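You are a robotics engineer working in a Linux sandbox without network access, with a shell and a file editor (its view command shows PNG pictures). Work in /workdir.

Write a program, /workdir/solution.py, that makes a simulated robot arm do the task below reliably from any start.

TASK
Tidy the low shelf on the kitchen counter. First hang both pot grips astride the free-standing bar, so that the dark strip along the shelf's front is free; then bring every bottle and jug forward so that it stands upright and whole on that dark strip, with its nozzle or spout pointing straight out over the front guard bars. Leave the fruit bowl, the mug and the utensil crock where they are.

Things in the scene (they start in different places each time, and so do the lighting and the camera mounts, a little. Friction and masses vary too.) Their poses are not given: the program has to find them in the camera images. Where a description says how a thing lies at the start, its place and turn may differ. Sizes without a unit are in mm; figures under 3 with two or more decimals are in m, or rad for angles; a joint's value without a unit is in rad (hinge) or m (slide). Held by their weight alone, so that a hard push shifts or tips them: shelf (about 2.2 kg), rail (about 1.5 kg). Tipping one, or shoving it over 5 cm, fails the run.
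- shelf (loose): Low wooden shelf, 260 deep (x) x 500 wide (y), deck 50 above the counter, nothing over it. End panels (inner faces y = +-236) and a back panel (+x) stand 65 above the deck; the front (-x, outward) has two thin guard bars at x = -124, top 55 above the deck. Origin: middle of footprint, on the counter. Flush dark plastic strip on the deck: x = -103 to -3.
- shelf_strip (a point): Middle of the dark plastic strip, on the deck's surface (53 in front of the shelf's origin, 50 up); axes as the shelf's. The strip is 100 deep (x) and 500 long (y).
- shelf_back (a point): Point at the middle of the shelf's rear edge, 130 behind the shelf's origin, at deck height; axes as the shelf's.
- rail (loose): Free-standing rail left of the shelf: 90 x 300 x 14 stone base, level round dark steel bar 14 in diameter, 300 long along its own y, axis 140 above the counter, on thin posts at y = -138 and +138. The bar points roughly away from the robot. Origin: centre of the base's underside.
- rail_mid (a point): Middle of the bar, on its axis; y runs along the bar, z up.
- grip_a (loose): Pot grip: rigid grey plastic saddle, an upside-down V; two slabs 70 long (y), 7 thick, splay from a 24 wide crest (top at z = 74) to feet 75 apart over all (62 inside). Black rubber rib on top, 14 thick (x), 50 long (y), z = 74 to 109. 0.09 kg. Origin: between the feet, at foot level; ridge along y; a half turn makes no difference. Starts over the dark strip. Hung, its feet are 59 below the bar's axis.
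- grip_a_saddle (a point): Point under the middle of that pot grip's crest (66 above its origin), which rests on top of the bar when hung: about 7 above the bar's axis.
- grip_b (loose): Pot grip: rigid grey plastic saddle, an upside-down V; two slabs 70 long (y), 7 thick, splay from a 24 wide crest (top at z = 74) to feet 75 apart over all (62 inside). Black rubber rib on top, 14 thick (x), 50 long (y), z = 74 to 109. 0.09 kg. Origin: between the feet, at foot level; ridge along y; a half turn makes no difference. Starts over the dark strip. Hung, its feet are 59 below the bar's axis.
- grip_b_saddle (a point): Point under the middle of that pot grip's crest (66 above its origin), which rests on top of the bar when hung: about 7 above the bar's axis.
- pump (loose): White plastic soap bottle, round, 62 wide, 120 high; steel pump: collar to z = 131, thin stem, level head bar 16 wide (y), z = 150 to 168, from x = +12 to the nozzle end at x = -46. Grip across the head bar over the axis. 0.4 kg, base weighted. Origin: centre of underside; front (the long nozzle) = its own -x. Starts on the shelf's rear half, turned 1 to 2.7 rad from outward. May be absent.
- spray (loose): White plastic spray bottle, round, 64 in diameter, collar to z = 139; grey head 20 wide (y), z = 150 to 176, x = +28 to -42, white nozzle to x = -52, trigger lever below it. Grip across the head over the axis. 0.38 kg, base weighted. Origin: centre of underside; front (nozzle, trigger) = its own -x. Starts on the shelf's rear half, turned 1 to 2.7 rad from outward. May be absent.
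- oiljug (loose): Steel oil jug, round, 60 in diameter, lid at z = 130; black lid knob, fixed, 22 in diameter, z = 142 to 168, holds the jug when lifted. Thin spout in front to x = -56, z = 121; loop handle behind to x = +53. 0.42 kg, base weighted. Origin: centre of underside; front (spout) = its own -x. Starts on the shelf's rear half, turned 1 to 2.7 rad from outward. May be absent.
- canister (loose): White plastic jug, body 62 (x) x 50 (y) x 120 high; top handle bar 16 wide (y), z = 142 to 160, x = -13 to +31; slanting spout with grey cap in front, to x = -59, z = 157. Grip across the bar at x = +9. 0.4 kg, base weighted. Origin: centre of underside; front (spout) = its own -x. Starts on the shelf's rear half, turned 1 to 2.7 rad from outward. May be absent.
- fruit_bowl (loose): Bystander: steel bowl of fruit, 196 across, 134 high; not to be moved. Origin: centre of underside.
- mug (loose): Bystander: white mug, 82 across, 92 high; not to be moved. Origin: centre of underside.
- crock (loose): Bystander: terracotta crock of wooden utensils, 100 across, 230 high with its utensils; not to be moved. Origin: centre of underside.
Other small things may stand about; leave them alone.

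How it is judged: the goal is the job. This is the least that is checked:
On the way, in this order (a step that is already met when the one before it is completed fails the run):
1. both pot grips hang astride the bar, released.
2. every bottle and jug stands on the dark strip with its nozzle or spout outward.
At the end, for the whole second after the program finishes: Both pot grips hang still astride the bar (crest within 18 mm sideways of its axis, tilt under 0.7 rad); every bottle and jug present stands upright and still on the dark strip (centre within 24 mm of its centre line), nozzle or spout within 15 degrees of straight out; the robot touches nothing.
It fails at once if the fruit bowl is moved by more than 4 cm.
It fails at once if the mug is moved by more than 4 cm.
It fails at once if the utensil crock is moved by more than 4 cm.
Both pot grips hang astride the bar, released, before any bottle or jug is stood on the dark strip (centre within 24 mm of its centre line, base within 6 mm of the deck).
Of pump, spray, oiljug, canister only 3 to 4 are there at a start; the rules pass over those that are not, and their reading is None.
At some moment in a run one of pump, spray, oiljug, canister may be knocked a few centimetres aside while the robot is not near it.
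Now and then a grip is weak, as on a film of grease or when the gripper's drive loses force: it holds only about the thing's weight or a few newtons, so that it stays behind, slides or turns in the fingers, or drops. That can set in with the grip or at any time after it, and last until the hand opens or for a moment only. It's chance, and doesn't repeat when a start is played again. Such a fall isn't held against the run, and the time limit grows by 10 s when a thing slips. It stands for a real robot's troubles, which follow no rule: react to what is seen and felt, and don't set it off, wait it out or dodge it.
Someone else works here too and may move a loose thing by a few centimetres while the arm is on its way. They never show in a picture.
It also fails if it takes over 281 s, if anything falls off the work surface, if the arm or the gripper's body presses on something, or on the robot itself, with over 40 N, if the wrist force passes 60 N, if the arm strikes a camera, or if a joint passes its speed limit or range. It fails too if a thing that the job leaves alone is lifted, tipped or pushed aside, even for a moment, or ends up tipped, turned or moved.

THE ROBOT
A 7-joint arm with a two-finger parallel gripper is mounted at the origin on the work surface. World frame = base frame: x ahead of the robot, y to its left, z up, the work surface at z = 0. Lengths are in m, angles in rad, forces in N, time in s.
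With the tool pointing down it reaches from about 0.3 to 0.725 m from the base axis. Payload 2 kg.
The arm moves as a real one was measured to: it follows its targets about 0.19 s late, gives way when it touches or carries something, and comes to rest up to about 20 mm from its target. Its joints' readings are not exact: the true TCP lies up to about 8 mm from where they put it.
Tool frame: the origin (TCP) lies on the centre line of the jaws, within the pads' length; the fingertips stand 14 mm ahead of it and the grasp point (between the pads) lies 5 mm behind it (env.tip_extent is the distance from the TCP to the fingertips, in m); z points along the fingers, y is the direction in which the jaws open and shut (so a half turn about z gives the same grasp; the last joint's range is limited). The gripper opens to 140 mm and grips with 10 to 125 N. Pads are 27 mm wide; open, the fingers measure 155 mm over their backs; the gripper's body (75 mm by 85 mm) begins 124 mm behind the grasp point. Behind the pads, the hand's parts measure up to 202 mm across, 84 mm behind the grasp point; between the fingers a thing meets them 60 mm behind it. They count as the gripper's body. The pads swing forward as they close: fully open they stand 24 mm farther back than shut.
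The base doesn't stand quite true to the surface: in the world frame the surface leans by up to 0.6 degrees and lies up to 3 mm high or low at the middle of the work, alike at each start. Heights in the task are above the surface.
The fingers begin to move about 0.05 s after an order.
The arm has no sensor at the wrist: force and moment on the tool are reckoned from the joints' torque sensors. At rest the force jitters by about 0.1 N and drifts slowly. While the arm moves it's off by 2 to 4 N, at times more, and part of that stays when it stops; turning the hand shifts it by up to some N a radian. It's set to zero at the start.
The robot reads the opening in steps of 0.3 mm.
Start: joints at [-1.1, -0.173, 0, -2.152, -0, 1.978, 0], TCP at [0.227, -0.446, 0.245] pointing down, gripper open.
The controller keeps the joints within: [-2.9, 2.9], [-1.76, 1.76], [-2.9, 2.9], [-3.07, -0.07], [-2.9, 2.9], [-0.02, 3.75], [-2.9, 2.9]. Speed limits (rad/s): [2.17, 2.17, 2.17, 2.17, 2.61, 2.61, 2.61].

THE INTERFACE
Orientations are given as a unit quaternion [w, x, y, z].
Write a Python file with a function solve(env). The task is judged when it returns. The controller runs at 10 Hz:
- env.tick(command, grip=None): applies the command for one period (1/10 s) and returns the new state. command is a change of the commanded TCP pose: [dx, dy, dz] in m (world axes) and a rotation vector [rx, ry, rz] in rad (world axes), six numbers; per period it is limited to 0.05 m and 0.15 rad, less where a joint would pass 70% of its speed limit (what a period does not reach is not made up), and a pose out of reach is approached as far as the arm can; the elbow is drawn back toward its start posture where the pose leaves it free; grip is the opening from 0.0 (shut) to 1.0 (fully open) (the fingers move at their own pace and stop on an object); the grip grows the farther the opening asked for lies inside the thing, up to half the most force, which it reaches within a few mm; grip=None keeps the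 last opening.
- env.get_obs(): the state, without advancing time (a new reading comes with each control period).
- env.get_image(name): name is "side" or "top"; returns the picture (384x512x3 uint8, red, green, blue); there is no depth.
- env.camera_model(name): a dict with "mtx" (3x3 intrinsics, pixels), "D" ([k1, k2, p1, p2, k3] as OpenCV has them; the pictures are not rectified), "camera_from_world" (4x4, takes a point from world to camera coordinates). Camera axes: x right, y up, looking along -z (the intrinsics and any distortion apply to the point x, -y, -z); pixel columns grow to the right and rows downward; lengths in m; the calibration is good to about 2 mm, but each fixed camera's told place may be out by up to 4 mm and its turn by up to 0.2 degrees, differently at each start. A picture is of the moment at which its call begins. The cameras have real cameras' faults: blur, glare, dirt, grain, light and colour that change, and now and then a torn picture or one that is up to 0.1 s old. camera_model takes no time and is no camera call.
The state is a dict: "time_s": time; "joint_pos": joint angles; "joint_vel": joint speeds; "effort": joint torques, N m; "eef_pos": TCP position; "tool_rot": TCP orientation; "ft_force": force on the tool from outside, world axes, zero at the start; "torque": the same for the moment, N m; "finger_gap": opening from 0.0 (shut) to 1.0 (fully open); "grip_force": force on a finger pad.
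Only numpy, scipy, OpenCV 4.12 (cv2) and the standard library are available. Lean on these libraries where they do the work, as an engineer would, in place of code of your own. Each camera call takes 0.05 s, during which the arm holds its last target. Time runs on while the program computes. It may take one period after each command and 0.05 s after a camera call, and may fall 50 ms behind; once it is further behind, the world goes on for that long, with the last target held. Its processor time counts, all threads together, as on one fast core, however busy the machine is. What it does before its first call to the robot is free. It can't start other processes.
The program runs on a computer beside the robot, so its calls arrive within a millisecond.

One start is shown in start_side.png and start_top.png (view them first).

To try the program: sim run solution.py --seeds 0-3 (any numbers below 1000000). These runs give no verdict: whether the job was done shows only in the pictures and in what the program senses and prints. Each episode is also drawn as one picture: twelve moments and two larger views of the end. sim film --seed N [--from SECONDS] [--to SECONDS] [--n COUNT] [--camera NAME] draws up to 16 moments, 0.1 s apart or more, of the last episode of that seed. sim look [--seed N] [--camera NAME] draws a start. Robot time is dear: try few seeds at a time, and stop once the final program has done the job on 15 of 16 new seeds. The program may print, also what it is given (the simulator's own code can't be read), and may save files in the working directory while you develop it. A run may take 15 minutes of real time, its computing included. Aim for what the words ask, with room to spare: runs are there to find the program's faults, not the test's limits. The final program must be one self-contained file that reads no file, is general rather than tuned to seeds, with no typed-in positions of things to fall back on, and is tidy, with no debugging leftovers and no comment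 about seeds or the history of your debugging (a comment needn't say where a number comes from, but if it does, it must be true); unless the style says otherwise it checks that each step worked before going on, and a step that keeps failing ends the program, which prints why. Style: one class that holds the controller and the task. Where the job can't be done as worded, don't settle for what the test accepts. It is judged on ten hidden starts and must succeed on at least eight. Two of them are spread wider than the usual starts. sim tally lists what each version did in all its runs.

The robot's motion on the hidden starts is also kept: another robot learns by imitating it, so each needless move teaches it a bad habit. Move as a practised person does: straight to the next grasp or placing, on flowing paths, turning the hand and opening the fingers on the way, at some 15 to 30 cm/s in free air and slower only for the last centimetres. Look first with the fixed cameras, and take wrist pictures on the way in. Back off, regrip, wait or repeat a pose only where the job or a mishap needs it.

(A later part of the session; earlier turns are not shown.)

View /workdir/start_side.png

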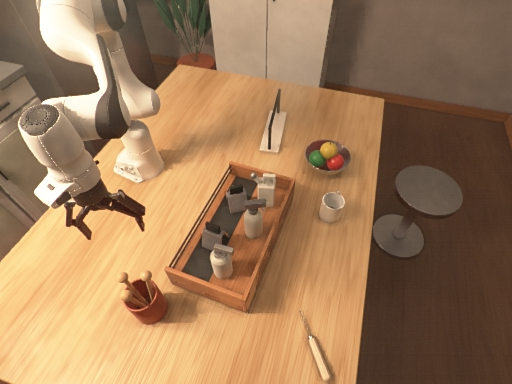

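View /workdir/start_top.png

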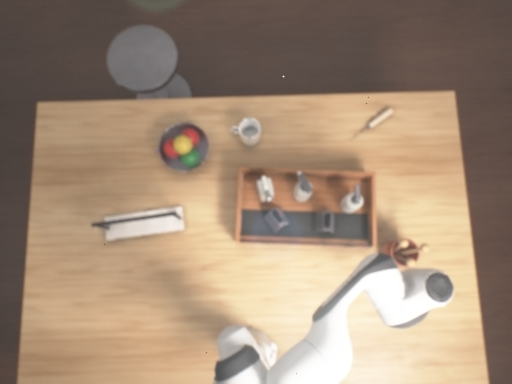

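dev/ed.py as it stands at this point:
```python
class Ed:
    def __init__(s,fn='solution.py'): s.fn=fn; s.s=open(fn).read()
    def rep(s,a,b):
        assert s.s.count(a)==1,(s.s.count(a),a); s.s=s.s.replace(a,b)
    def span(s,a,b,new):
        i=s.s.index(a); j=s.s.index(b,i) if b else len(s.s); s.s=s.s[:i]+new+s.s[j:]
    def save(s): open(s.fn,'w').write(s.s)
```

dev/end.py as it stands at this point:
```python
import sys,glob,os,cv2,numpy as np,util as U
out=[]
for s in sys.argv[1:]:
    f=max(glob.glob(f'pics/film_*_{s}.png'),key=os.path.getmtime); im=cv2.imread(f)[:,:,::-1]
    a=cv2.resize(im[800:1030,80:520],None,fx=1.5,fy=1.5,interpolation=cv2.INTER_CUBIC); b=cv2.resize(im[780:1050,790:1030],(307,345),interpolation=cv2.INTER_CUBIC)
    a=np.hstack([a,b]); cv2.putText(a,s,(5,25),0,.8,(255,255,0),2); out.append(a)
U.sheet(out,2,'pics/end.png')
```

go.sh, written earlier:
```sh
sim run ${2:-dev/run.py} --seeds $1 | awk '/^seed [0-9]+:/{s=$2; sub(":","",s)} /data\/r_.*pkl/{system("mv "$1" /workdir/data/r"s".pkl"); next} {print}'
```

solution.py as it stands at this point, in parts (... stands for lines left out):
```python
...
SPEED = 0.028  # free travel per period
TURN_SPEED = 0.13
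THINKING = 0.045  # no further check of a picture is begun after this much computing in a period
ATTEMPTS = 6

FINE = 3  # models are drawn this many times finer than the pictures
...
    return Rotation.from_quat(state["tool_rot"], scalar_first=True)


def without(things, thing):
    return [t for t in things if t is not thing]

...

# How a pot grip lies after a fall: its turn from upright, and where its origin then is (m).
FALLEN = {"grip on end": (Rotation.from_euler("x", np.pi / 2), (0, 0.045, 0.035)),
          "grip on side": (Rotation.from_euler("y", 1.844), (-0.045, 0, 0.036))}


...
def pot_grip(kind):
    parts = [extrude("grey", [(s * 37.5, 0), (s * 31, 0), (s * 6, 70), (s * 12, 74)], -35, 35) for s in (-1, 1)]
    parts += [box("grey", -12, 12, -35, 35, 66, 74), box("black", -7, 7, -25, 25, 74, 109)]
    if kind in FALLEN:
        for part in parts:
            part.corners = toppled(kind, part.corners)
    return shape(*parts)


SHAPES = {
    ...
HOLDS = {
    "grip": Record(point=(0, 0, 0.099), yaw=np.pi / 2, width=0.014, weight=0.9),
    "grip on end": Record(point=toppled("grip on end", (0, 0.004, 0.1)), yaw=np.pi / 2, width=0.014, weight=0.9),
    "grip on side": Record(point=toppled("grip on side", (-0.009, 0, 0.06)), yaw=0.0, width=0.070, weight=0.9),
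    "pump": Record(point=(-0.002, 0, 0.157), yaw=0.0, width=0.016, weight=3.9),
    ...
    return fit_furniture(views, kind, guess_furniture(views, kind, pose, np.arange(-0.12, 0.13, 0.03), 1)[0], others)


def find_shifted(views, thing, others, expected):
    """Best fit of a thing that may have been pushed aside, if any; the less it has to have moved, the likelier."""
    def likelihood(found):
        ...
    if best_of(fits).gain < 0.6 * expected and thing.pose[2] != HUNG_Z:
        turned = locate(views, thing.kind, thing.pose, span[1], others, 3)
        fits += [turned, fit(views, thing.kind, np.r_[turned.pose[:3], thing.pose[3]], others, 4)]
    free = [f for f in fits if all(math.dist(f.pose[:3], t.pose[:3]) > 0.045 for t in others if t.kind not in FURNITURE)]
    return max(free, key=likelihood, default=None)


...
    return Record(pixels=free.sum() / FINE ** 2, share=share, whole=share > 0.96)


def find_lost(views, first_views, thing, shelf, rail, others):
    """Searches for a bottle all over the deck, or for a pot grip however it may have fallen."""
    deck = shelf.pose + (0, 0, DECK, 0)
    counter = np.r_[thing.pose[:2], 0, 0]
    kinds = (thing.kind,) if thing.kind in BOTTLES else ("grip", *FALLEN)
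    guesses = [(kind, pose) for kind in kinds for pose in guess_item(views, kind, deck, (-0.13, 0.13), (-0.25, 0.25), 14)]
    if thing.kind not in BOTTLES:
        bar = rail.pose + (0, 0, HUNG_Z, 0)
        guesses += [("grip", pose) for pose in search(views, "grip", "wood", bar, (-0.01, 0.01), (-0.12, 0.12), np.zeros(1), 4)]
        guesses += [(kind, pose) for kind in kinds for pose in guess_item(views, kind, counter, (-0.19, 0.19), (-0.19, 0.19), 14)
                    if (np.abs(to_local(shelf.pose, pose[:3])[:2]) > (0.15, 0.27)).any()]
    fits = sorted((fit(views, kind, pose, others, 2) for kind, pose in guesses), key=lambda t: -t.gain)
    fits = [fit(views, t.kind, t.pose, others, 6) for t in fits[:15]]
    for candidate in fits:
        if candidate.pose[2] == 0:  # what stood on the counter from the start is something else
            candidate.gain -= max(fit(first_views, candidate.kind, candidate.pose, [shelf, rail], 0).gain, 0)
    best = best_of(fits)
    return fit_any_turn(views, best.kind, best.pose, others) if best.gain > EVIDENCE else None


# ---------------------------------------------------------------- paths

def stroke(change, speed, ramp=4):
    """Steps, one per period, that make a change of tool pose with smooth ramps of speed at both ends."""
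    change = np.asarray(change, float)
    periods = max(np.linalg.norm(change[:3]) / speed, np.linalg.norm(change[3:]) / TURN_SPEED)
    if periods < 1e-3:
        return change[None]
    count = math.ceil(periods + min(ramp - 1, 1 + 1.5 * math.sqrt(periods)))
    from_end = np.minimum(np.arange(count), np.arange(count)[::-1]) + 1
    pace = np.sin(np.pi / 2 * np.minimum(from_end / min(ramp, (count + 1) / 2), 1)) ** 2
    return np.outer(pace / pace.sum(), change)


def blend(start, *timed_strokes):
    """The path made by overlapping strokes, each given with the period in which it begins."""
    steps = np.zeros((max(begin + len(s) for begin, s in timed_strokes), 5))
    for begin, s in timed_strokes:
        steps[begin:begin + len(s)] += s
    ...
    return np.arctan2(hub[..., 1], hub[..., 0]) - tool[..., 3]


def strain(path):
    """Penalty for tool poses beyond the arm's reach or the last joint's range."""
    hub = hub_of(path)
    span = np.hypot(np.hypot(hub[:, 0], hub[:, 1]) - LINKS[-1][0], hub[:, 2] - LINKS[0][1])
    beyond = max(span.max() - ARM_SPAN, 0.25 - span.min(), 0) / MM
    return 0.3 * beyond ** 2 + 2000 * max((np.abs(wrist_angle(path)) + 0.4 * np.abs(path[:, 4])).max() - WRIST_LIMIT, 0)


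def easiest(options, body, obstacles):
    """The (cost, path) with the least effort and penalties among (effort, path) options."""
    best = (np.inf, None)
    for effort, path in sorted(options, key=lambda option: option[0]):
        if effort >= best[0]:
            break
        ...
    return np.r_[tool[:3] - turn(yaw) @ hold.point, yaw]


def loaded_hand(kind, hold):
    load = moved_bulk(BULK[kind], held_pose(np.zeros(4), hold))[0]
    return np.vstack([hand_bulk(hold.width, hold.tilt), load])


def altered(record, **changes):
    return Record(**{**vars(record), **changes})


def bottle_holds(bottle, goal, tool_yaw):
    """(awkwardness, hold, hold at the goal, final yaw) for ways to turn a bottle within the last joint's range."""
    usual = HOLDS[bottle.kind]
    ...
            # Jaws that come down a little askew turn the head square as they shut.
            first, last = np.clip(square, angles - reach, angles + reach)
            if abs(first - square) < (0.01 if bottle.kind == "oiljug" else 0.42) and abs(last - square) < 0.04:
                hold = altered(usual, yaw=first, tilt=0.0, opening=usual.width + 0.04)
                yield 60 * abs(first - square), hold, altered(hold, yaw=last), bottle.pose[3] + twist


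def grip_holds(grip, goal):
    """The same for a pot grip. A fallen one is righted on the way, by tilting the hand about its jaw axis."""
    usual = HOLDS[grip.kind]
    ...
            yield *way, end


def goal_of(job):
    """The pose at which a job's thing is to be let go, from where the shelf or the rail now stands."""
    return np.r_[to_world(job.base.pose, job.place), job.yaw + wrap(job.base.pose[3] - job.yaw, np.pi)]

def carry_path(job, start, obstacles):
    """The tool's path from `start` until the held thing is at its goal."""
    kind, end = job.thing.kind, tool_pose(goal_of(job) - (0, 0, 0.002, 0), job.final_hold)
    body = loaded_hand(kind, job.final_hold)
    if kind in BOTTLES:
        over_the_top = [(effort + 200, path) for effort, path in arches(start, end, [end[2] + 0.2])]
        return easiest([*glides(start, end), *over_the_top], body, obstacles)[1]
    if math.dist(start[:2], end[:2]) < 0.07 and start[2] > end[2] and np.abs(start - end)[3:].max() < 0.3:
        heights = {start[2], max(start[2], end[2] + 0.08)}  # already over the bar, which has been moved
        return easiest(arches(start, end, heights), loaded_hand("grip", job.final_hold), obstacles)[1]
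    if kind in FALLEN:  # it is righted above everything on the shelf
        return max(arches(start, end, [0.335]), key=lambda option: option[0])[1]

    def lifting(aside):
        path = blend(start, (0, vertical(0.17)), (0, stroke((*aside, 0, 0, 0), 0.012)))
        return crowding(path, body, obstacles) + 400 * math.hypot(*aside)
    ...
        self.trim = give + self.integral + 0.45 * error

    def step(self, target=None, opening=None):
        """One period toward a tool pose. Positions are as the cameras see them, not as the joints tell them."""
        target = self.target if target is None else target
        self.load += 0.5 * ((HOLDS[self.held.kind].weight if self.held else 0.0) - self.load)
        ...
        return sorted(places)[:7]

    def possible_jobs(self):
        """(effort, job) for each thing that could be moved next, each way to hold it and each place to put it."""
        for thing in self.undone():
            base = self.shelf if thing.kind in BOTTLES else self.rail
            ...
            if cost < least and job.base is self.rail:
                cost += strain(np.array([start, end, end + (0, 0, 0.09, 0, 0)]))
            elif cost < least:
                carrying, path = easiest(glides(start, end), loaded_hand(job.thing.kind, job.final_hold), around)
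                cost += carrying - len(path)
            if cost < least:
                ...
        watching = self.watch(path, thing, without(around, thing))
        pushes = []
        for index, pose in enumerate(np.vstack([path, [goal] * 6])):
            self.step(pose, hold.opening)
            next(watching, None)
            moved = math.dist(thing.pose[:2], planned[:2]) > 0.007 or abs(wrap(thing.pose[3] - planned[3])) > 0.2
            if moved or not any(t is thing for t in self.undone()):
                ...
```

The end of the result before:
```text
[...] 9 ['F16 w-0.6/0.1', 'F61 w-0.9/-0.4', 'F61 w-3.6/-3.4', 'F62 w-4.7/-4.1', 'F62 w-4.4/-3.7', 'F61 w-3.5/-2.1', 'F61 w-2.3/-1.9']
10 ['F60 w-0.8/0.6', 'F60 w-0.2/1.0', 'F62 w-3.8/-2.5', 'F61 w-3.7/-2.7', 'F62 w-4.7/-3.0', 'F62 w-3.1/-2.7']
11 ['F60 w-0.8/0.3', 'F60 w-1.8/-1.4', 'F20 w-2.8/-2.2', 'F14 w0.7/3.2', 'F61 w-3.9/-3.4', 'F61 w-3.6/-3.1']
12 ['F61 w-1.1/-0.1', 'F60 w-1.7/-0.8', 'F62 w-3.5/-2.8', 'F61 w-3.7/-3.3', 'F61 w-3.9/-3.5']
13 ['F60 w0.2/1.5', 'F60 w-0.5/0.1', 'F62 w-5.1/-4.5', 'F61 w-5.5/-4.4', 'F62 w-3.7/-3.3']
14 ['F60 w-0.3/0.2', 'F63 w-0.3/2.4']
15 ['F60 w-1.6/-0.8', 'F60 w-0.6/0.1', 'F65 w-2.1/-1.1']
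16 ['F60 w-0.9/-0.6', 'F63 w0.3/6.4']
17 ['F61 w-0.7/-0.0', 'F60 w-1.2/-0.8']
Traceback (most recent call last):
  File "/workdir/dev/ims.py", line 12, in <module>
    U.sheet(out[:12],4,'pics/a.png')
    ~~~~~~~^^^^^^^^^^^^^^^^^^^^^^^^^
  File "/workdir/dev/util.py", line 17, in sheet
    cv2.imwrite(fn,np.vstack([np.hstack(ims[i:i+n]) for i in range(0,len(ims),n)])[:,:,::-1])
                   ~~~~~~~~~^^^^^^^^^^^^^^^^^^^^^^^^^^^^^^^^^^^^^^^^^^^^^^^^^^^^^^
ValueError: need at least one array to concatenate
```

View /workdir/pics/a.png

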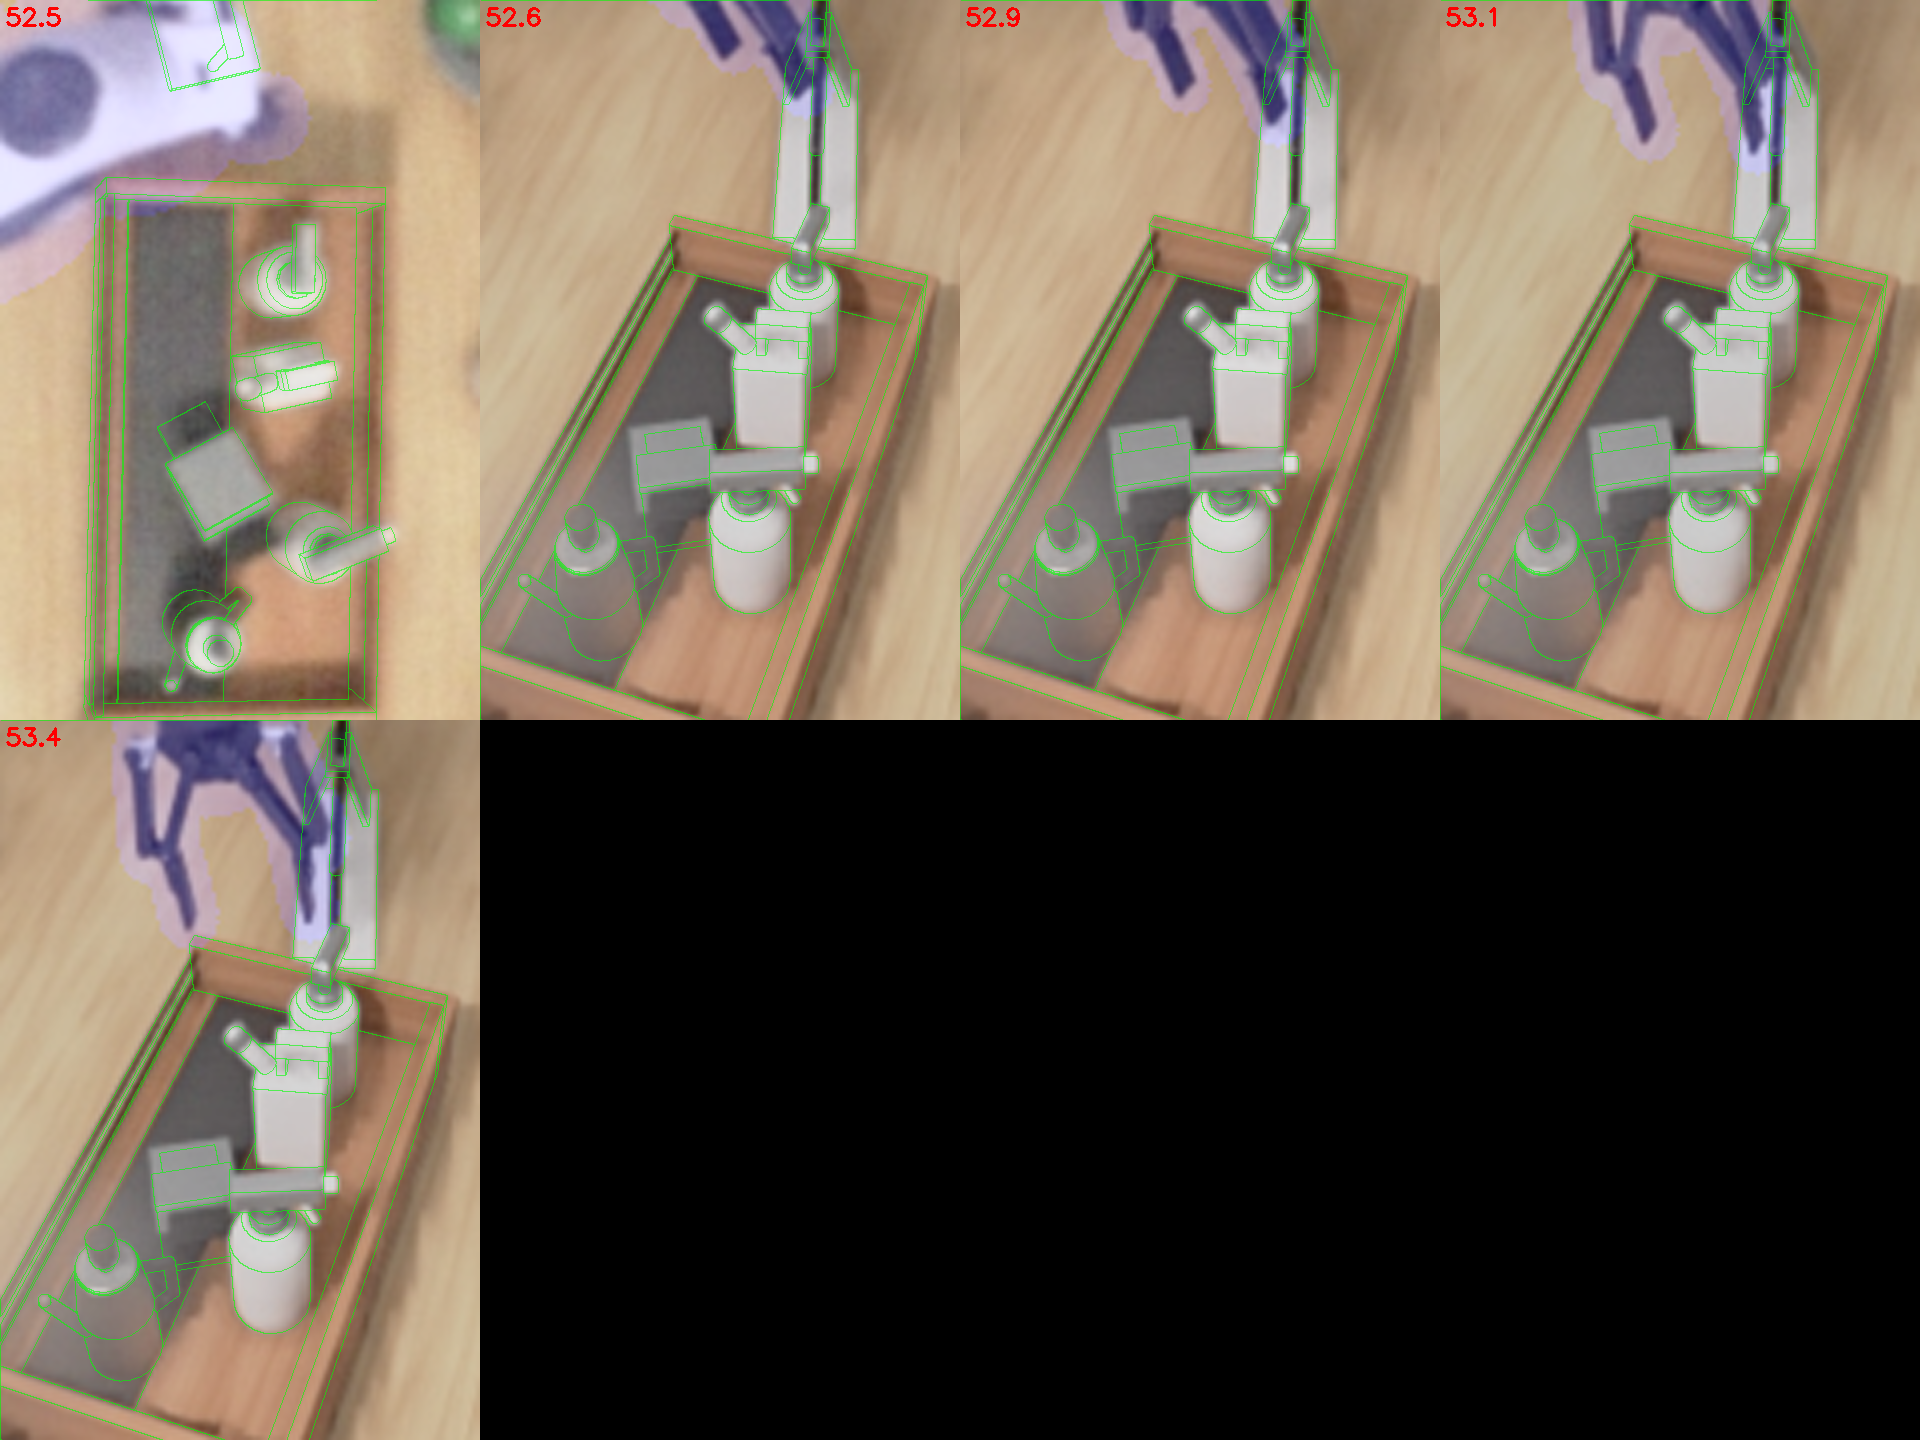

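```bash
cd /workdir; PYTHONPATH=dev python3 - <<'E'
from ed import Ed
e=Ed()
e.rep("ATTEMPTS = 6","ATTEMPTS = 8")
e.rep('''    if kind in FALLEN:
        for part in parts:
            part.corners = toppled(kind, part.corners)
    return shape(*parts)
''','''    if kind not in FALLEN:
        return shape(*parts)
    fallen = shape(*[altered(part, corners=toppled(kind, part.corners)) for part in parts])
    return altered(fallen, middles=fallen.middles * (1, 1, 3))  # the upper slab is drawn last
''')
e.rep('''def altered(record, **changes):
    return Record(**{**vars(record), **changes})


''','')
e.rep('def without(things','''def altered(record, **changes):
    return Record(**{**vars(record), **changes})


def without(things''')
e.span('def find_lost','# -------','''def find_lost(views, first_views, thing, shelf, rail, others):
    """Searches for a bottle all over the deck, or for a pot grip however it may have fallen: near first, then far."""
    kinds = (thing.kind,) if thing.kind in BOTTLES else ("grip", *FALLEN)

    def on_counter(xs, ys):
        return [(kind, pose) for kind in kinds for pose in guess_item(views, kind, np.zeros(4), xs, ys, 16)
                if (np.abs(to_local(shelf.pose, pose[:3])[:2]) > (0.15, 0.27)).any()]

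    def best_fit(guesses):
        fits = [fit(views, kind, pose, others, 2) for kind, pose in guesses if stands_free(pose, others)]
        fits = [fit(views, t.kind, t.pose, others, 6) for t in sorted(fits, key=lambda t: -t.gain)[:15]]
        for candidate in fits:
            if candidate.pose[2] == 0:  # what stood on the counter from the start is something else
                candidate.gain -= max(fit(first_views, candidate.kind, candidate.pose, [shelf, rail], 0).gain, 0)
        return best_of(fits + [Record(gain=0)])

    deck, bar = shelf.pose + (0, 0, DECK, 0), rail.pose + (0, 0, HUNG_Z, 0)
    near = [(kind, pose) for kind in kinds for pose in guess_item(views, kind, deck, (-0.13, 0.13), (-0.25, 0.25), 20)]
    if thing.kind not in BOTTLES:
        near += [("grip", pose) for pose in search(views, "grip", "wood", bar, (-0.01, 0.01), (-0.12, 0.12), np.zeros(1), 4)]
        near += on_counter(*(thing.pose[:2, None] + (-0.18, 0.18)))
    best = best_fit(near)
    if best.gain < 3 * EVIDENCE and thing.kind not in BOTTLES:
        best = best_of([best, best_fit(on_counter((0.05, 0.78), (-0.45, 0.68)))])
    return fit_any_turn(views, best.kind, best.pose, others) if best.gain > EVIDENCE else None


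def clutter(view, spot):
    """How far the colour strays within a hand's breadth of a spot on the counter; near zero if it is bare."""
    x, y = np.meshgrid(*[np.linspace(-0.09, 0.09, 25)] * 2)
    pixels = np.float32(project(view.camera, spot + np.dstack([x, y, 0 * x])))
    patch = smooth(cv2.remap(view.image, pixels, None, cv2.INTER_LINEAR), 1.0) + 10
    warmth = np.log(patch[..., 0] / patch[..., 2])
    return float(np.abs(warmth - np.median(warmth)).max())


''')
e.rep('''    free = [f for f in fits if all(math.dist(f.pose[:3], t.pose[:3]) > 0.045 for t in others if t.kind not in FURNITURE)]
    return max(free, key=''','''    return max((f for f in fits if stands_free(f.pose, others)), key=''')
e.rep('def find_shifted','''def stands_free(pose, others):
    return all(math.dist(pose[:3], t.pose[:3]) > 0.04 for t in others if t.kind not in FURNITURE)


def find_shifted''')
e.rep("np.linalg.norm(change[3:]) / TURN_SPEED)","math.hypot(change[3], 1.6 * change[4]) / TURN_SPEED)")
e.span('def strain','def easiest','''def strain(path):
    """Penalty for tool poses out of reach, beyond the last joint's range, or with the hand in line with the forearm."""
    hub = hub_of(path)
    radius = np.hypot(hub[:, 0], hub[:, 1])
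    span = np.hypot(radius - LINKS[-1][0], hub[:, 2] - LINKS[0][1])
    lean = np.hypot(path[:, 0], path[:, 1]) - radius
    beyond = max(span.max() - ARM_SPAN, 0.25 - span.min(), lean.max() - 0.17, 0) / MM
    overturn = max((np.abs(wrist_angle(path)) + 0.4 * np.abs(path[:, 4])).max() - WRIST_LIMIT, 0)
    return 0.3 * beyond ** 2 + 2000 * overturn


''')
e.span('def grip_holds','def goal_of','''def upright_holds(yaw):
    """(awkwardness, hold, hold at the goal) on a pot grip's rib, from the plain one to those for tight spots."""
    usual = HOLDS["grip"]
    for tilt, slide, play in itertools.product((0, -0.25, 0.25, -0.45, 0.45), (0, -0.01, 0.01), (0.04, 0.026)):
        point = np.add(usual.point, (0, slide, 0.006 * abs(tilt)))
        hold = altered(usual, kind="grip", point=point, yaw=yaw, tilt=tilt, opening=usual.width + play)
        yield 40 * abs(tilt) + 600 * abs(slide) + 600 * (0.04 - play), hold, hold


def fallen_holds(kind, yaw):
    """The same for a fallen pot grip: tilting the hand stands it up; in a tight spot it is only lifted out."""
    usual, (fall, origin) = HOLDS[kind], FALLEN[kind]
    righting = -fall.as_rotvec() @ turn(yaw)[:, 1]
    for play in (0.04, 0.024):
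        plain = altered(usual, kind=kind, yaw=yaw, opening=usual.width + play)
        for share in (0.5, 0.38):
            hold = altered(plain, tilt=-share * righting)
            upright = altered(hold, kind="grip", point=fall.inv().apply(hold.point - origin), tilt=hold.tilt + righting)
            yield 100 * (0.5 - share) + 600 * (0.04 - play), hold, upright
        for tilt, slide in itertools.product((0, -0.3, 0.3), (-0.01, -0.035) if kind == "grip on side" else (0,)):
            hold = altered(plain, tilt=tilt, point=usual.point + (slide, 0, 0.01 - 0.5 * slide))
            yield 120 + 40 * abs(tilt) + 600 * (0.04 - play), hold, hold


def grip_holds(grip, goal):
    """(awkwardness, hold, hold at the goal, final yaw) for a pot grip, with hand and grip either way round."""
    neutral = wrist_angle(np.r_[grip.pose, 0])
    for yaw in neutral + wrap(HOLDS[grip.kind].yaw - neutral + np.array([0, np.pi])):
        ways = fallen_holds(grip.kind, yaw) if grip.kind in FALLEN else upright_holds(yaw)
        neutral_end = wrist_angle(np.r_[goal[:3], yaw, 0])
        for way, end in itertools.product(ways, neutral_end + wrap(goal[3] - neutral_end + np.array([0, np.pi]))):
            yield *way, end


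''')
e.rep("hold = altered(usual, yaw=first,","hold = altered(usual, kind=bottle.kind, yaw=first,")
e.span('def loaded_hand','def bottle_holds','''def loaded_hand(hold):
    load = moved_bulk(BULK[hold.kind], held_pose(np.zeros(4), hold))[0]
    return np.vstack([hand_bulk(hold.width, hold.tilt), load])


''')
e.rep("loaded_hand(kind, job.final_hold)","loaded_hand(job.final_hold)")
e.rep("loaded_hand(job.thing.kind, job.final_hold)","loaded_hand(job.final_hold)")
e.span("    if math.dist(start[:2], end[:2]) < 0.07","    def lifting",'''    if kind in FALLEN:  # it is turned above everything on the shelf
        return max(arches(start, end, [0.33]), key=lambda option: option[0])[1]
    if math.dist(start[:2], end[:2]) < 0.07 and start[2] > end[2]:  # already over the bar, which has been moved
        return easiest(arches(start, end, {start[2], max(start[2], end[2] + 0.08)}), body, obstacles)[1]

''')
e.rep('''from where the shelf or the rail now stands."""''','''from where its base now stands."""')
e.rep('''        limit = np.repeat([0.04, 0.25], 3)
        self.integral = np.clip(self.integral + np.repeat([0.1, 0.06], 3) * error, -limit, limit)
''','''        self.astray = np.linalg.norm(error[:3]) > 0.03 or np.linalg.norm(error[3:]) > 0.25
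        self.integral += np.repeat([0.1, 0.06], 3) * error
''')
e.rep("        self.hand_sightings, self","        self.astray = False\n        self.hand_sightings, self")
e.rep('''    def step(self, target=None, opening=None):
        """One period toward a tool pose. Positions are as the cameras see them, not as the joints tell them."""
        target = self.target if target is None else target
''','''    def step(self, target=None, opening=None):
        """One period toward a tool pose, after making up for any motion that the arm has dropped."""
        for _ in range(30):
            if not self.astray:
                return self.command(self.target if target is None else target, opening)
            self.command(self.target, opening)
        raise RuntimeError("the arm does not follow its target")

    def command(self, target, opening):
        """Sends one command. Positions are as the cameras see them, not as the joints tell them."""
''')
e.span('    def close(self','    def release','''    def close(self, hold):
        """Shuts the jaws, once more if the grip feels weak; true if they hold something of the right width."""
        for again in (False, True):
            if again:
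                self.release(hold)
            for count in range(8):
                self.step(opening=0.0)
                stopped = count > 1 and self.earlier["finger_gap"] * STROKE - self.gap() < 0.001
                if (stopped or self.state["grip_force"] > 40) and self.gap() < hold.width + 0.004:
                    break
            if not -0.007 < self.gap() - hold.width < 0.004:
                return False
            if self.state["grip_force"] > 8 * hold.weight:
                break
        return True

''')
e.rep('''HUNG_Z + (0.034 if grip.kind == "grip on side" else 0.006)  # pads on its ends must clear the bar''','HUNG_Z + 0.006')
e.span('    def possible_jobs','                goal = np.r_','''    def places_on_counter(self, grip):
        """(effort, base, place) for bare spots where a fallen pot grip can be stood up with the hand leaning sideways."""
        for radius, azimuth in itertools.product((0.38, 0.47), np.arange(0, 1.5, 0.2)):
            spot = radius * turn(azimuth)[:, 0]
            if (np.abs(to_local(self.shelf.pose, spot)[:2]) > (0.2, 0.32)).any():
                base = Record(kind="counter", pose=np.r_[spot, azimuth + np.pi / 2 - HOLDS[grip.kind].yaw])
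                effort = 2000 * max(clutter(self.first_views[1], spot) - 0.1, 0) + math.dist(spot, grip.pose[:3]) / SPEED
                yield effort, base, (0, 0, 0.003)

    def places(self, thing):
        if thing.kind in BOTTLES:
            return [(effort, self.shelf, place) for effort, place in self.places_on_strip(thing)]
        return self.places_on_counter(thing) if thing.kind in FALLEN else [(0, self.rail, self.place_on_bar(thing))]

    def possible_jobs(self):
        """(effort, job) for each thing that could be moved next, each way to hold it and each place to put it."""
        for thing in self.undone():
            for detour, base, place in self.places(thing):
''')
e.rep("if cost < least and job.base is self.rail:","if cost < least and job.base is not self.shelf:")
e.rep("np.outer((0, 0.02, 0.04, 0.06),","np.outer((0, 0.02, 0.05, 0.09),")
e.rep("            watching = self.watch(path, job.base, neighbours)","            watching = self.watch(path, job.base, neighbours) if job.base.kind in FURNITURE else iter(())")
e.rep('''            thing.kind, thing.pose[2] = ("grip", HUNG_Z) if job.base is self.rail else (thing.kind, DECK)
            thing.confirmed = False
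''','''            thing.kind, thing.confirmed = job.final_hold.kind, False
            thing.pose[2] = {"rail": HUNG_Z, "shelf": DECK, "counter": 0.0}[job.base.kind]
''')
e.rep('''        _, path = easiest(arches(self.target, goal, heights), hand_bulk(hold.opening, hold.tilt), bulk_of(self.things))
''','''        hand = hand_bulk(hold.opening, hold.tilt)
        _, path = easiest(arches(self.target, goal, heights), hand, bulk_of(self.things))
        clear_at, wide = self.target[2] + 0.07, max(self.gap(), hold.opening)
''')
e.rep("            self.step(pose, hold.opening)\n            next","            self.step(pose, wide if index < 8 and self.state[\"eef_pos\"][2] < clear_at else hold.opening)\n            next")
e.save()
e=Ed('dev/drop.py'); e.rep("st['k']<2","st['k']<1"); e.rep("(17,12)","(15,12)");e.save()
E
bash dev/go.sh 14-17 dev/drop.py | grep -v drawn; python3 dev/end.py 14 15 16 17
```

View /workdir/pics/end.png

```text
seed 14: ran (77.27 s, 24.22 s of it while the program computed)
  peaks (forces smoothed over 0.04 s; joint_speed as a share of its limit): {'wrist_N': 26.94, 'joint_speed': 0.84}; upsets: ['canister knocked at 49.1 s']
  printed:
    0.0 JOB grip [ -66. -172.   50.] 76deg -> [ 0. 35. 87.] tilt 0.00 slide 0 open 54
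    the grip slipped out of the fingers
    11.3   check grip [-32. 154.  50.] 97deg False -> True d [-4.1 11.9  0.  32.6] exp 313 s1.00 t1.00 [122, 237, -17, -11, 216, 236]  139ms
    11.3 JOB grip [-32. 154.  50.] 97deg -> [ 0. 35. 87.] tilt 0.00 slide 0 open 54
    the grip slipped out of the fingers
    21.6 JOB grip on side [27. 93. 50.] 10deg -> [  0.  35. 115.] tilt 0.65 slide 0 open 96
    bumped into something on the way down to the grip on side
    31.5 JOB grip on side [27. 93. 50.] 10deg -> [  0.  35. 115.] tilt 0.65 slide 0 open 96
    bumped into something on the way down to the grip on side
    41.7 JOB grip on side [27. 92. 50.] 10deg -> [  0.  35. 115.] tilt 0.65 slide 0 open 96
    bumped into something on the way down to the grip on side
    51.7   check canister [-79.  57.  50.] 92deg False -> False d [-30.7  28.2   0.   -6.5] exp 958 s1.00 t1.00 [48, 965, 609, -98, 71, 987, 987, 951, 611]  161ms
    51.7 JOB grip on side [27. 92. 50.] 10deg -> [  0.  35. 115.] tilt 0.65 slide 0 open 96
    bumped into something on the way down to the grip on side
    62.4 JOB grip on side [27. 93. 50.] 9deg -> [  0.  35. 115.] tilt 0.65 slide 0 open 96
    bumped into something on the way down to the grip on side
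    72.8 JOB grip on side [27. 93. 50.] 9deg -> [  0.  35. 115.] tilt 0.65 slide 0 open 96
    stopped: the grip on side is still not in place after 6 attempts
    END canister [-79.  57.  50.] 92deg | spray [ 74. 174.  50.] -97deg | oiljug [25. 19. 50.] -87deg | grip on side [27. 93. 50.] 9deg ? | pump [  50. -137.   50.] 129deg | grip on end [ 95. -89.  50.] 27deg ?
    hand [0.6 2.2 0.6] 41 [1.3 1.7 0.3] stalls [(11.3, 3.38), (21.6, 2.93), (25.7, 0.22), (28.5, 0.71), (31.5, 3.28), (38.6, 0.74), (41.7, 3.03), (48.7, 0.7), (51.7, 3.38), (59.4, 0.7), (62.4, 3.19), (69.9, 0.69)]
seed 15: ran (97.17 s, 23.32 s of it while the program computed)
  peaks (forces smoothed over 0.04 s; joint_speed as a share of its limit): {'wrist_N': 27.23, 'joint_speed': 0.68}; upsets: ['oiljug knocked at 35.3 s']
  printed:
    0.0 JOB grip [-56. -56.  50.] 21deg -> [ 0. 35. 87.] tilt 0.00 slide 0 open 54
    the grip slipped out of the fingers
    12.2 JOB grip [-61.  96.  50.] -1deg -> [ 0. 35. 87.] tilt 0.00 slide 0 open 54
    19.8   check rail [491.1 325.7   0.  207.5] True -> False d [0. 0. 0. 0.] exp 690 s0.96 [131, 23, 134, 18, 143, 20, 120]  70ms
    the grip slipped out of the fingers
    22.5 JOB grip on side [-128.  334.    0.] 166deg -> [  0.  35. 115.] tilt -0.65 slide 0 open 110
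    26.6   check grip on side [-128.  334.    0.] 166deg False -> False d [0. 0. 0. 0.] exp 151 s1.00 [34, 35, -207, -73, 34, 35, -12, -211, 34]  85ms
    27.0   check grip on side [-128.  334.    0.] 166deg False -> False d [0. 0. 0. 0.] exp 121 s1.00 [34, 34, -212, -66, 34, 34, -218, -13, 33]  73ms
    27.2   check grip on side [-128.  334.    0.] 166deg False -> False d [0. 0. 0. 0.] exp 97 s1.00 [32, 31, -208, -64, 32, 31, -213, -15, 32]  76ms
    29.2  close True [ 1.7 -0.6  2.9] gap 72.8 F 61
    36.8 JOB grip on side [ 32. 452.   0.] -83deg -> [  0.  -67.7 115. ] tilt 0.92 slide 0 open 96
    40.5   check grip on side [ 35. 456.   0.] -92deg False -> False d [   1.8    4.     0.  -154.3] exp 93 s1.00 [233]  6ms
    40.7   check oiljug [  71. -205.   50.] 51deg True -> False d [ 67.4 -37.1   0.   15.1] exp 755 t1.00 s1.00 [-372, 603, -155, -79, -354, 588]  104ms
    bumped into something on the way down to the grip on side
    46.8 JOB grip on side [ 37. 455.   0.] -93deg -> [  0.  -67.7 115. ] tilt 0.92 slide 0 open 96
    bumped into something on the way down to the grip on side
    58.0 JOB grip on side [ 40. 456.   0.] -93deg -> [  0.  -67.7 115. ] tilt 0.92 slide 0 open 96
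    bumped into something on the way down to the grip on side
    69.2 JOB grip on side [ 44. 459.   0.] -92deg -> [  0.  -67.7 115. ] tilt 0.92 slide 0 open 96
    bumped into something on the way down to the grip on side
    77.7   check rail [496.  324.4   0.  413.1] True -> True d [ 11.3  -1.7   0.  171.4] exp 778 s0.72 t0.79 [188, 222, 446, 286, 611, 205, 486, 531, 619]  298ms
    81.3 JOB grip on side [ 49. 460.   0.] -90deg -> [  0.  -67.7 115. ] tilt 0.92 slide 0 open 110
    bumped into something on the way down to the grip on side
    92.7 JOB grip on side [ 52. 464.   0.] -87deg -> [  0.  -67.7 115. ] tilt 0.92 slide 0 open 96
    stopped: the grip on side is still not in place after 6 attempts
    END oiljug [  71. -205.   50.] 51deg | pump [63.  9. 50.] -124deg | spray [ 45. 158.  50.] 10deg | grip [-0. 32. 81.] 1deg ? | grip on side [ 52. 464.   0.] -87deg ?
    hand [-2.4 -2.  -0.5] 16 [0.8 3.2 1. ] stalls [(12.2, 3.02), (15.8, 0.22), (22.5, 2.97), (43.7, 0.57), (46.8, 3.1), (54.9, 0.55), (58.0, 3.06), (66.0, 0.57), (69.2, 3.07), (77.7, 1.06), (81.3, 2.99), (89.5, 0.57)]
seed 16: ran (69.29 s, 21.14 s of it while the program computed)
  peaks (forces smoothed over 0.04 s; joint_speed as a share of its limit): {'wrist_N': 2.5, 'joint_speed': 0.35}; upsets: ['rail was moved 20 mm at 10.4 s']
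  printed:
    0.0 JOB grip [-65. 132.  50.] 17deg -> [ 0. 35. 87.] tilt 0.00 slide 0 open 54
    10.4   check rail [480.6 319.6   0.  233.4] True -> False d [18.1  2.6  0.   0.3] exp 1163 s0.96 [59, 320, 1082, 304, 1017, 273, 939, 72, 1198]  84ms
    the grip slipped out of the fingers
    12.8 JOB grip [-47. -12.  50.] 134deg -> [ 0. 35. 87.] tilt 0.00 slide 0 open 54
    the grip slipped out of the fingers
    22.1 JOB grip [-43.  20.  50.] 117deg -> [ 0. 35. 87.] tilt 0.00 slide 0 open 54
    28.4  close False [-1.6 -1.   3.4] gap 0.0 F 0
    no firm hold on the grip
    29.9 JOB grip [-43.  20.  50.] 116deg -> [ 0. 35. 87.] tilt 0.00 slide 0 open 54
    32.4  close False [-2.2 -0.8  2.5] gap 0.0 F 0
    no firm hold on the grip
    36.0 JOB grip [-42.  20.  50.] 116deg -> [ 0. 35. 87.] tilt 0.00 slide 0 open 54
    42.2  close False [-2.1 -1.3  2.9] gap 0.0 F 0
    no firm hold on the grip
    45.8 JOB grip [-42.  20.  50.] 117deg -> [ 0. 35. 87.] tilt 0.00 slide 0 open 54
    51.8  close False [-2.2 -1.4  3. ] gap 0.0 F 0
    no firm hold on the grip
    55.4 JOB grip [-42.  20.  50.] 117deg -> [ 0. 35. 87.] tilt 0.00 slide 0 open 54
    61.4  close False [-2.2 -1.4  3. ] gap 0.0 F 0
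    no firm hold on the grip
    65.0 JOB grip [-42.  20.  50.] 117deg -> [ 0. 35. 87.] tilt 0.00 slide 0 open 54
    stopped: the grip is still not in place after 6 attempts
    END canister [35. 73. 50.] 13deg | spray [ 68. -80.  50.] -159deg | pump [ 35. 159.  50.] -90deg | grip on side [-191.  401.    0.] 116deg ? | grip [-42.  20.  50.] 117deg ? | oiljug [ -32. -161.   50.] 46deg
    hand [-2.9 -0.2  0.3] 40 [0.9 1.  0.3] stalls [(12.8, 3.29), (22.1, 2.86), (29.9, 0.63), (33.9, 0.63), (36.0, 3.14), (43.7, 0.62), (45.8, 3.02), (53.3, 0.6), (55.4, 2.95), (62.9, 0.64)]
seed 17: ran (83.23 s, 26.58 s of it while the program computed)
  peaks (forces smoothed over 0.04 s; joint_speed as a share of its limit): {'wrist_N': 15.44, 'joint_speed': 0.57}; upsets: ['oiljug knocked at 41.4 s']
  printed:
    0.0 JOB grip [ -43. -175.   50.] 145deg -> [ 0. 35. 87.] tilt 0.00 slide 0 open 54
    the grip slipped out of the fingers
    11.5   check grip [-24.  31.  50.] 107deg False -> True d [   0.8   -1.     0.  -122.5] exp 658 s1.00 t1.00 [190, 193, 24, 122, 190, 193, 197, 24, 183]  162ms
    11.5 JOB grip [-24.  31.  50.] 107deg -> [ 0. 35. 87.] tilt 0.00 slide 0 open 54
    16.0   check grip [-24.  31.  50.] 107deg True -> True d [0. 0. 0. 0.] exp 392 s1.00 [116, 103, -69, 61, 116, 103, -73, 27, 119]  92ms
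    16.3   check grip [-24.  31.  50.] 107deg True -> True d [0. 0. 0. 0.] exp 314 s1.00 [107, 94, -89, -21, 107, 94, -90, 24, 107]  86ms
    the grip slipped out of the fingers
    21.9 JOB grip [-38. 178.  50.] 143deg -> [ 0. 35. 87.] tilt 0.00 slide 0 open 54
    25.2   check grip [-38. 178.  50.] 143deg False -> False d [0. 0. 0. 0.] exp 143 s1.00 [15, -74, 11, -12, 15, -5, -98, 8, 14]  94ms
    25.6   check grip [-38. 178.  50.] 143deg False -> False d [0. 0. 0. 0.] exp 114 s1.00 [0, -4, -84, -11, 0, -4, -109, -5, -1]  104ms
    25.9   check grip [-38. 178.  50.] 143deg False -> False d [0. 0. 0. 0.] exp 114 s1.00 [-1, -81, -9, -24, -1, -37, -18, -431, -2]  95ms
    26.2   check grip [-38. 178.  50.] 143deg False -> False d [0. 0. 0. 0.] exp 114 s1.00 [10, -82, 8, -17, 10, -19, -88, -107, 11]  99ms
    26.5   check grip [-38. 178.  50.] 143deg False -> False d [0. 0. 0. 0.] exp 91 s1.00 [9, 3, -88, -4, 9, 1, 0, -16, 8]  100ms
    26.8   check grip [-38. 178.  50.] 143deg False -> False d [0. 0. 0. 0.] exp 73 s1.00 [5, -88, 2, -10, 5, -25, -104, -1, 4]  104ms
    31.6 JOB grip on end [-61.  96.  50.] -46deg -> [  0.  -65.2  87. ] tilt 0.79 slide -55 open 40
    36.6  close False [11.   4.4 12.4] gap 20.2 F 59
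    no firm hold on the grip on end
    38.3   check canister [ 25. -88.  50.] -146deg True -> True d [-13.1  -0.3   0.   25.9] exp 604 s1.00 t1.00 [295, 459, 68, 138, 410, 459, 456, 310, 198]  211ms
    38.3   check spray [  60. -171.   50.] -149deg True -> True d [-12.    0.3   0.    4.9] exp 484 s1.00 t1.00 [489, 497, 303, 160]  72ms
    38.3   check pump [53. 57. 50.] 116deg True -> False d [-17.    0.8   0.   20.8] exp 514 s1.00 t1.00 [155, 463, -33, 124, 205, 461, 461, 299, 262]  163ms
    38.3   check oiljug [ 36. 170.  50.] -123deg True -> False d [-19.4   0.3   0.    0. ] exp 288 s1.00 t1.00 [-201, 256, -56, -187, -157, 264, 264, 217, 215]  198ms
    41.4 JOB grip on end [-76.  92.  50.] -41deg -> [  0.  -63.7  87. ] tilt 0.79 slide -55 open 54
    45.5   check oiljug [-19. 175.  50.] -121deg True -> False d [-54.9   7.    0.   40.6] exp 217 t1.00 s1.00 [-183, 308, -133, -183, -152, 330]  135ms
    bumped into something on the way down to the grip on end
    48.9   check shelf [ 449.6 -215.3    0.   -19.8] True -> False d [-16.1  -2.    0.   20.9] exp 5730 s1.00 t0.89 [3383, 2310, 4597, 3951, 4648]  865ms
    51.9 JOB grip on end [-59.  96.  50.] -42deg -> [  0.  -63.7  87. ] tilt 0.79 slide -55 open 54
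    bumped into something on the way down to the grip on end
    60.8 JOB grip on end [-59.  96.  50.] -42deg -> [  0.  -63.7  87. ] tilt 0.79 slide -55 open 54
    bumped into something on the way down to the grip on end
    69.9 JOB grip on end [-59.  96.  50.] -43deg -> [  0.  -63.7  87. ] tilt 0.79 slide -55 open 54
    bumped into something on the way down to the grip on end
    78.9 JOB grip on end [-59.  96.  50.] -43deg -> [  0.  -63.7  87. ] tilt 0.79 slide -55 open 54
    stopped: the grip on end is still not in place after 6 attempts
    END canister [ 40. -86.  50.] -147deg | grip [ 1. 36. 81.] -178deg | spray [  73. -170.   50.] -150deg | pump [70. 57. 50.] 114deg | grip on end [-59.  96.  50.] -43deg ? | oiljug [  0. 177.  50.] -122deg
    hand [-3.8  3.3  1.6] 54 [1.2 1.7 0.5] stalls [(11.5, 3.26), (16.9, 0.22), (21.9, 3.04), (25.2, 0.22), (25.6, 0.23), (26.2, 0.22), (26.5, 0.22), (26.8, 0.22), (38.3, 1.81), (41.4, 3.37), (48.9, 1.77), (51.9, 3.01), (58.8, 0.76), (60.8, 3.18), (68.0, 0.74), (69.9, 3.1), (76.9, 0.77)]
4 run
  File "<stdin>", line 130
    e.rep('''from where the shelf or the rail now stands."""''','''from where its base now stands."""')
         ^
SyntaxError: '(' was never closed
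```

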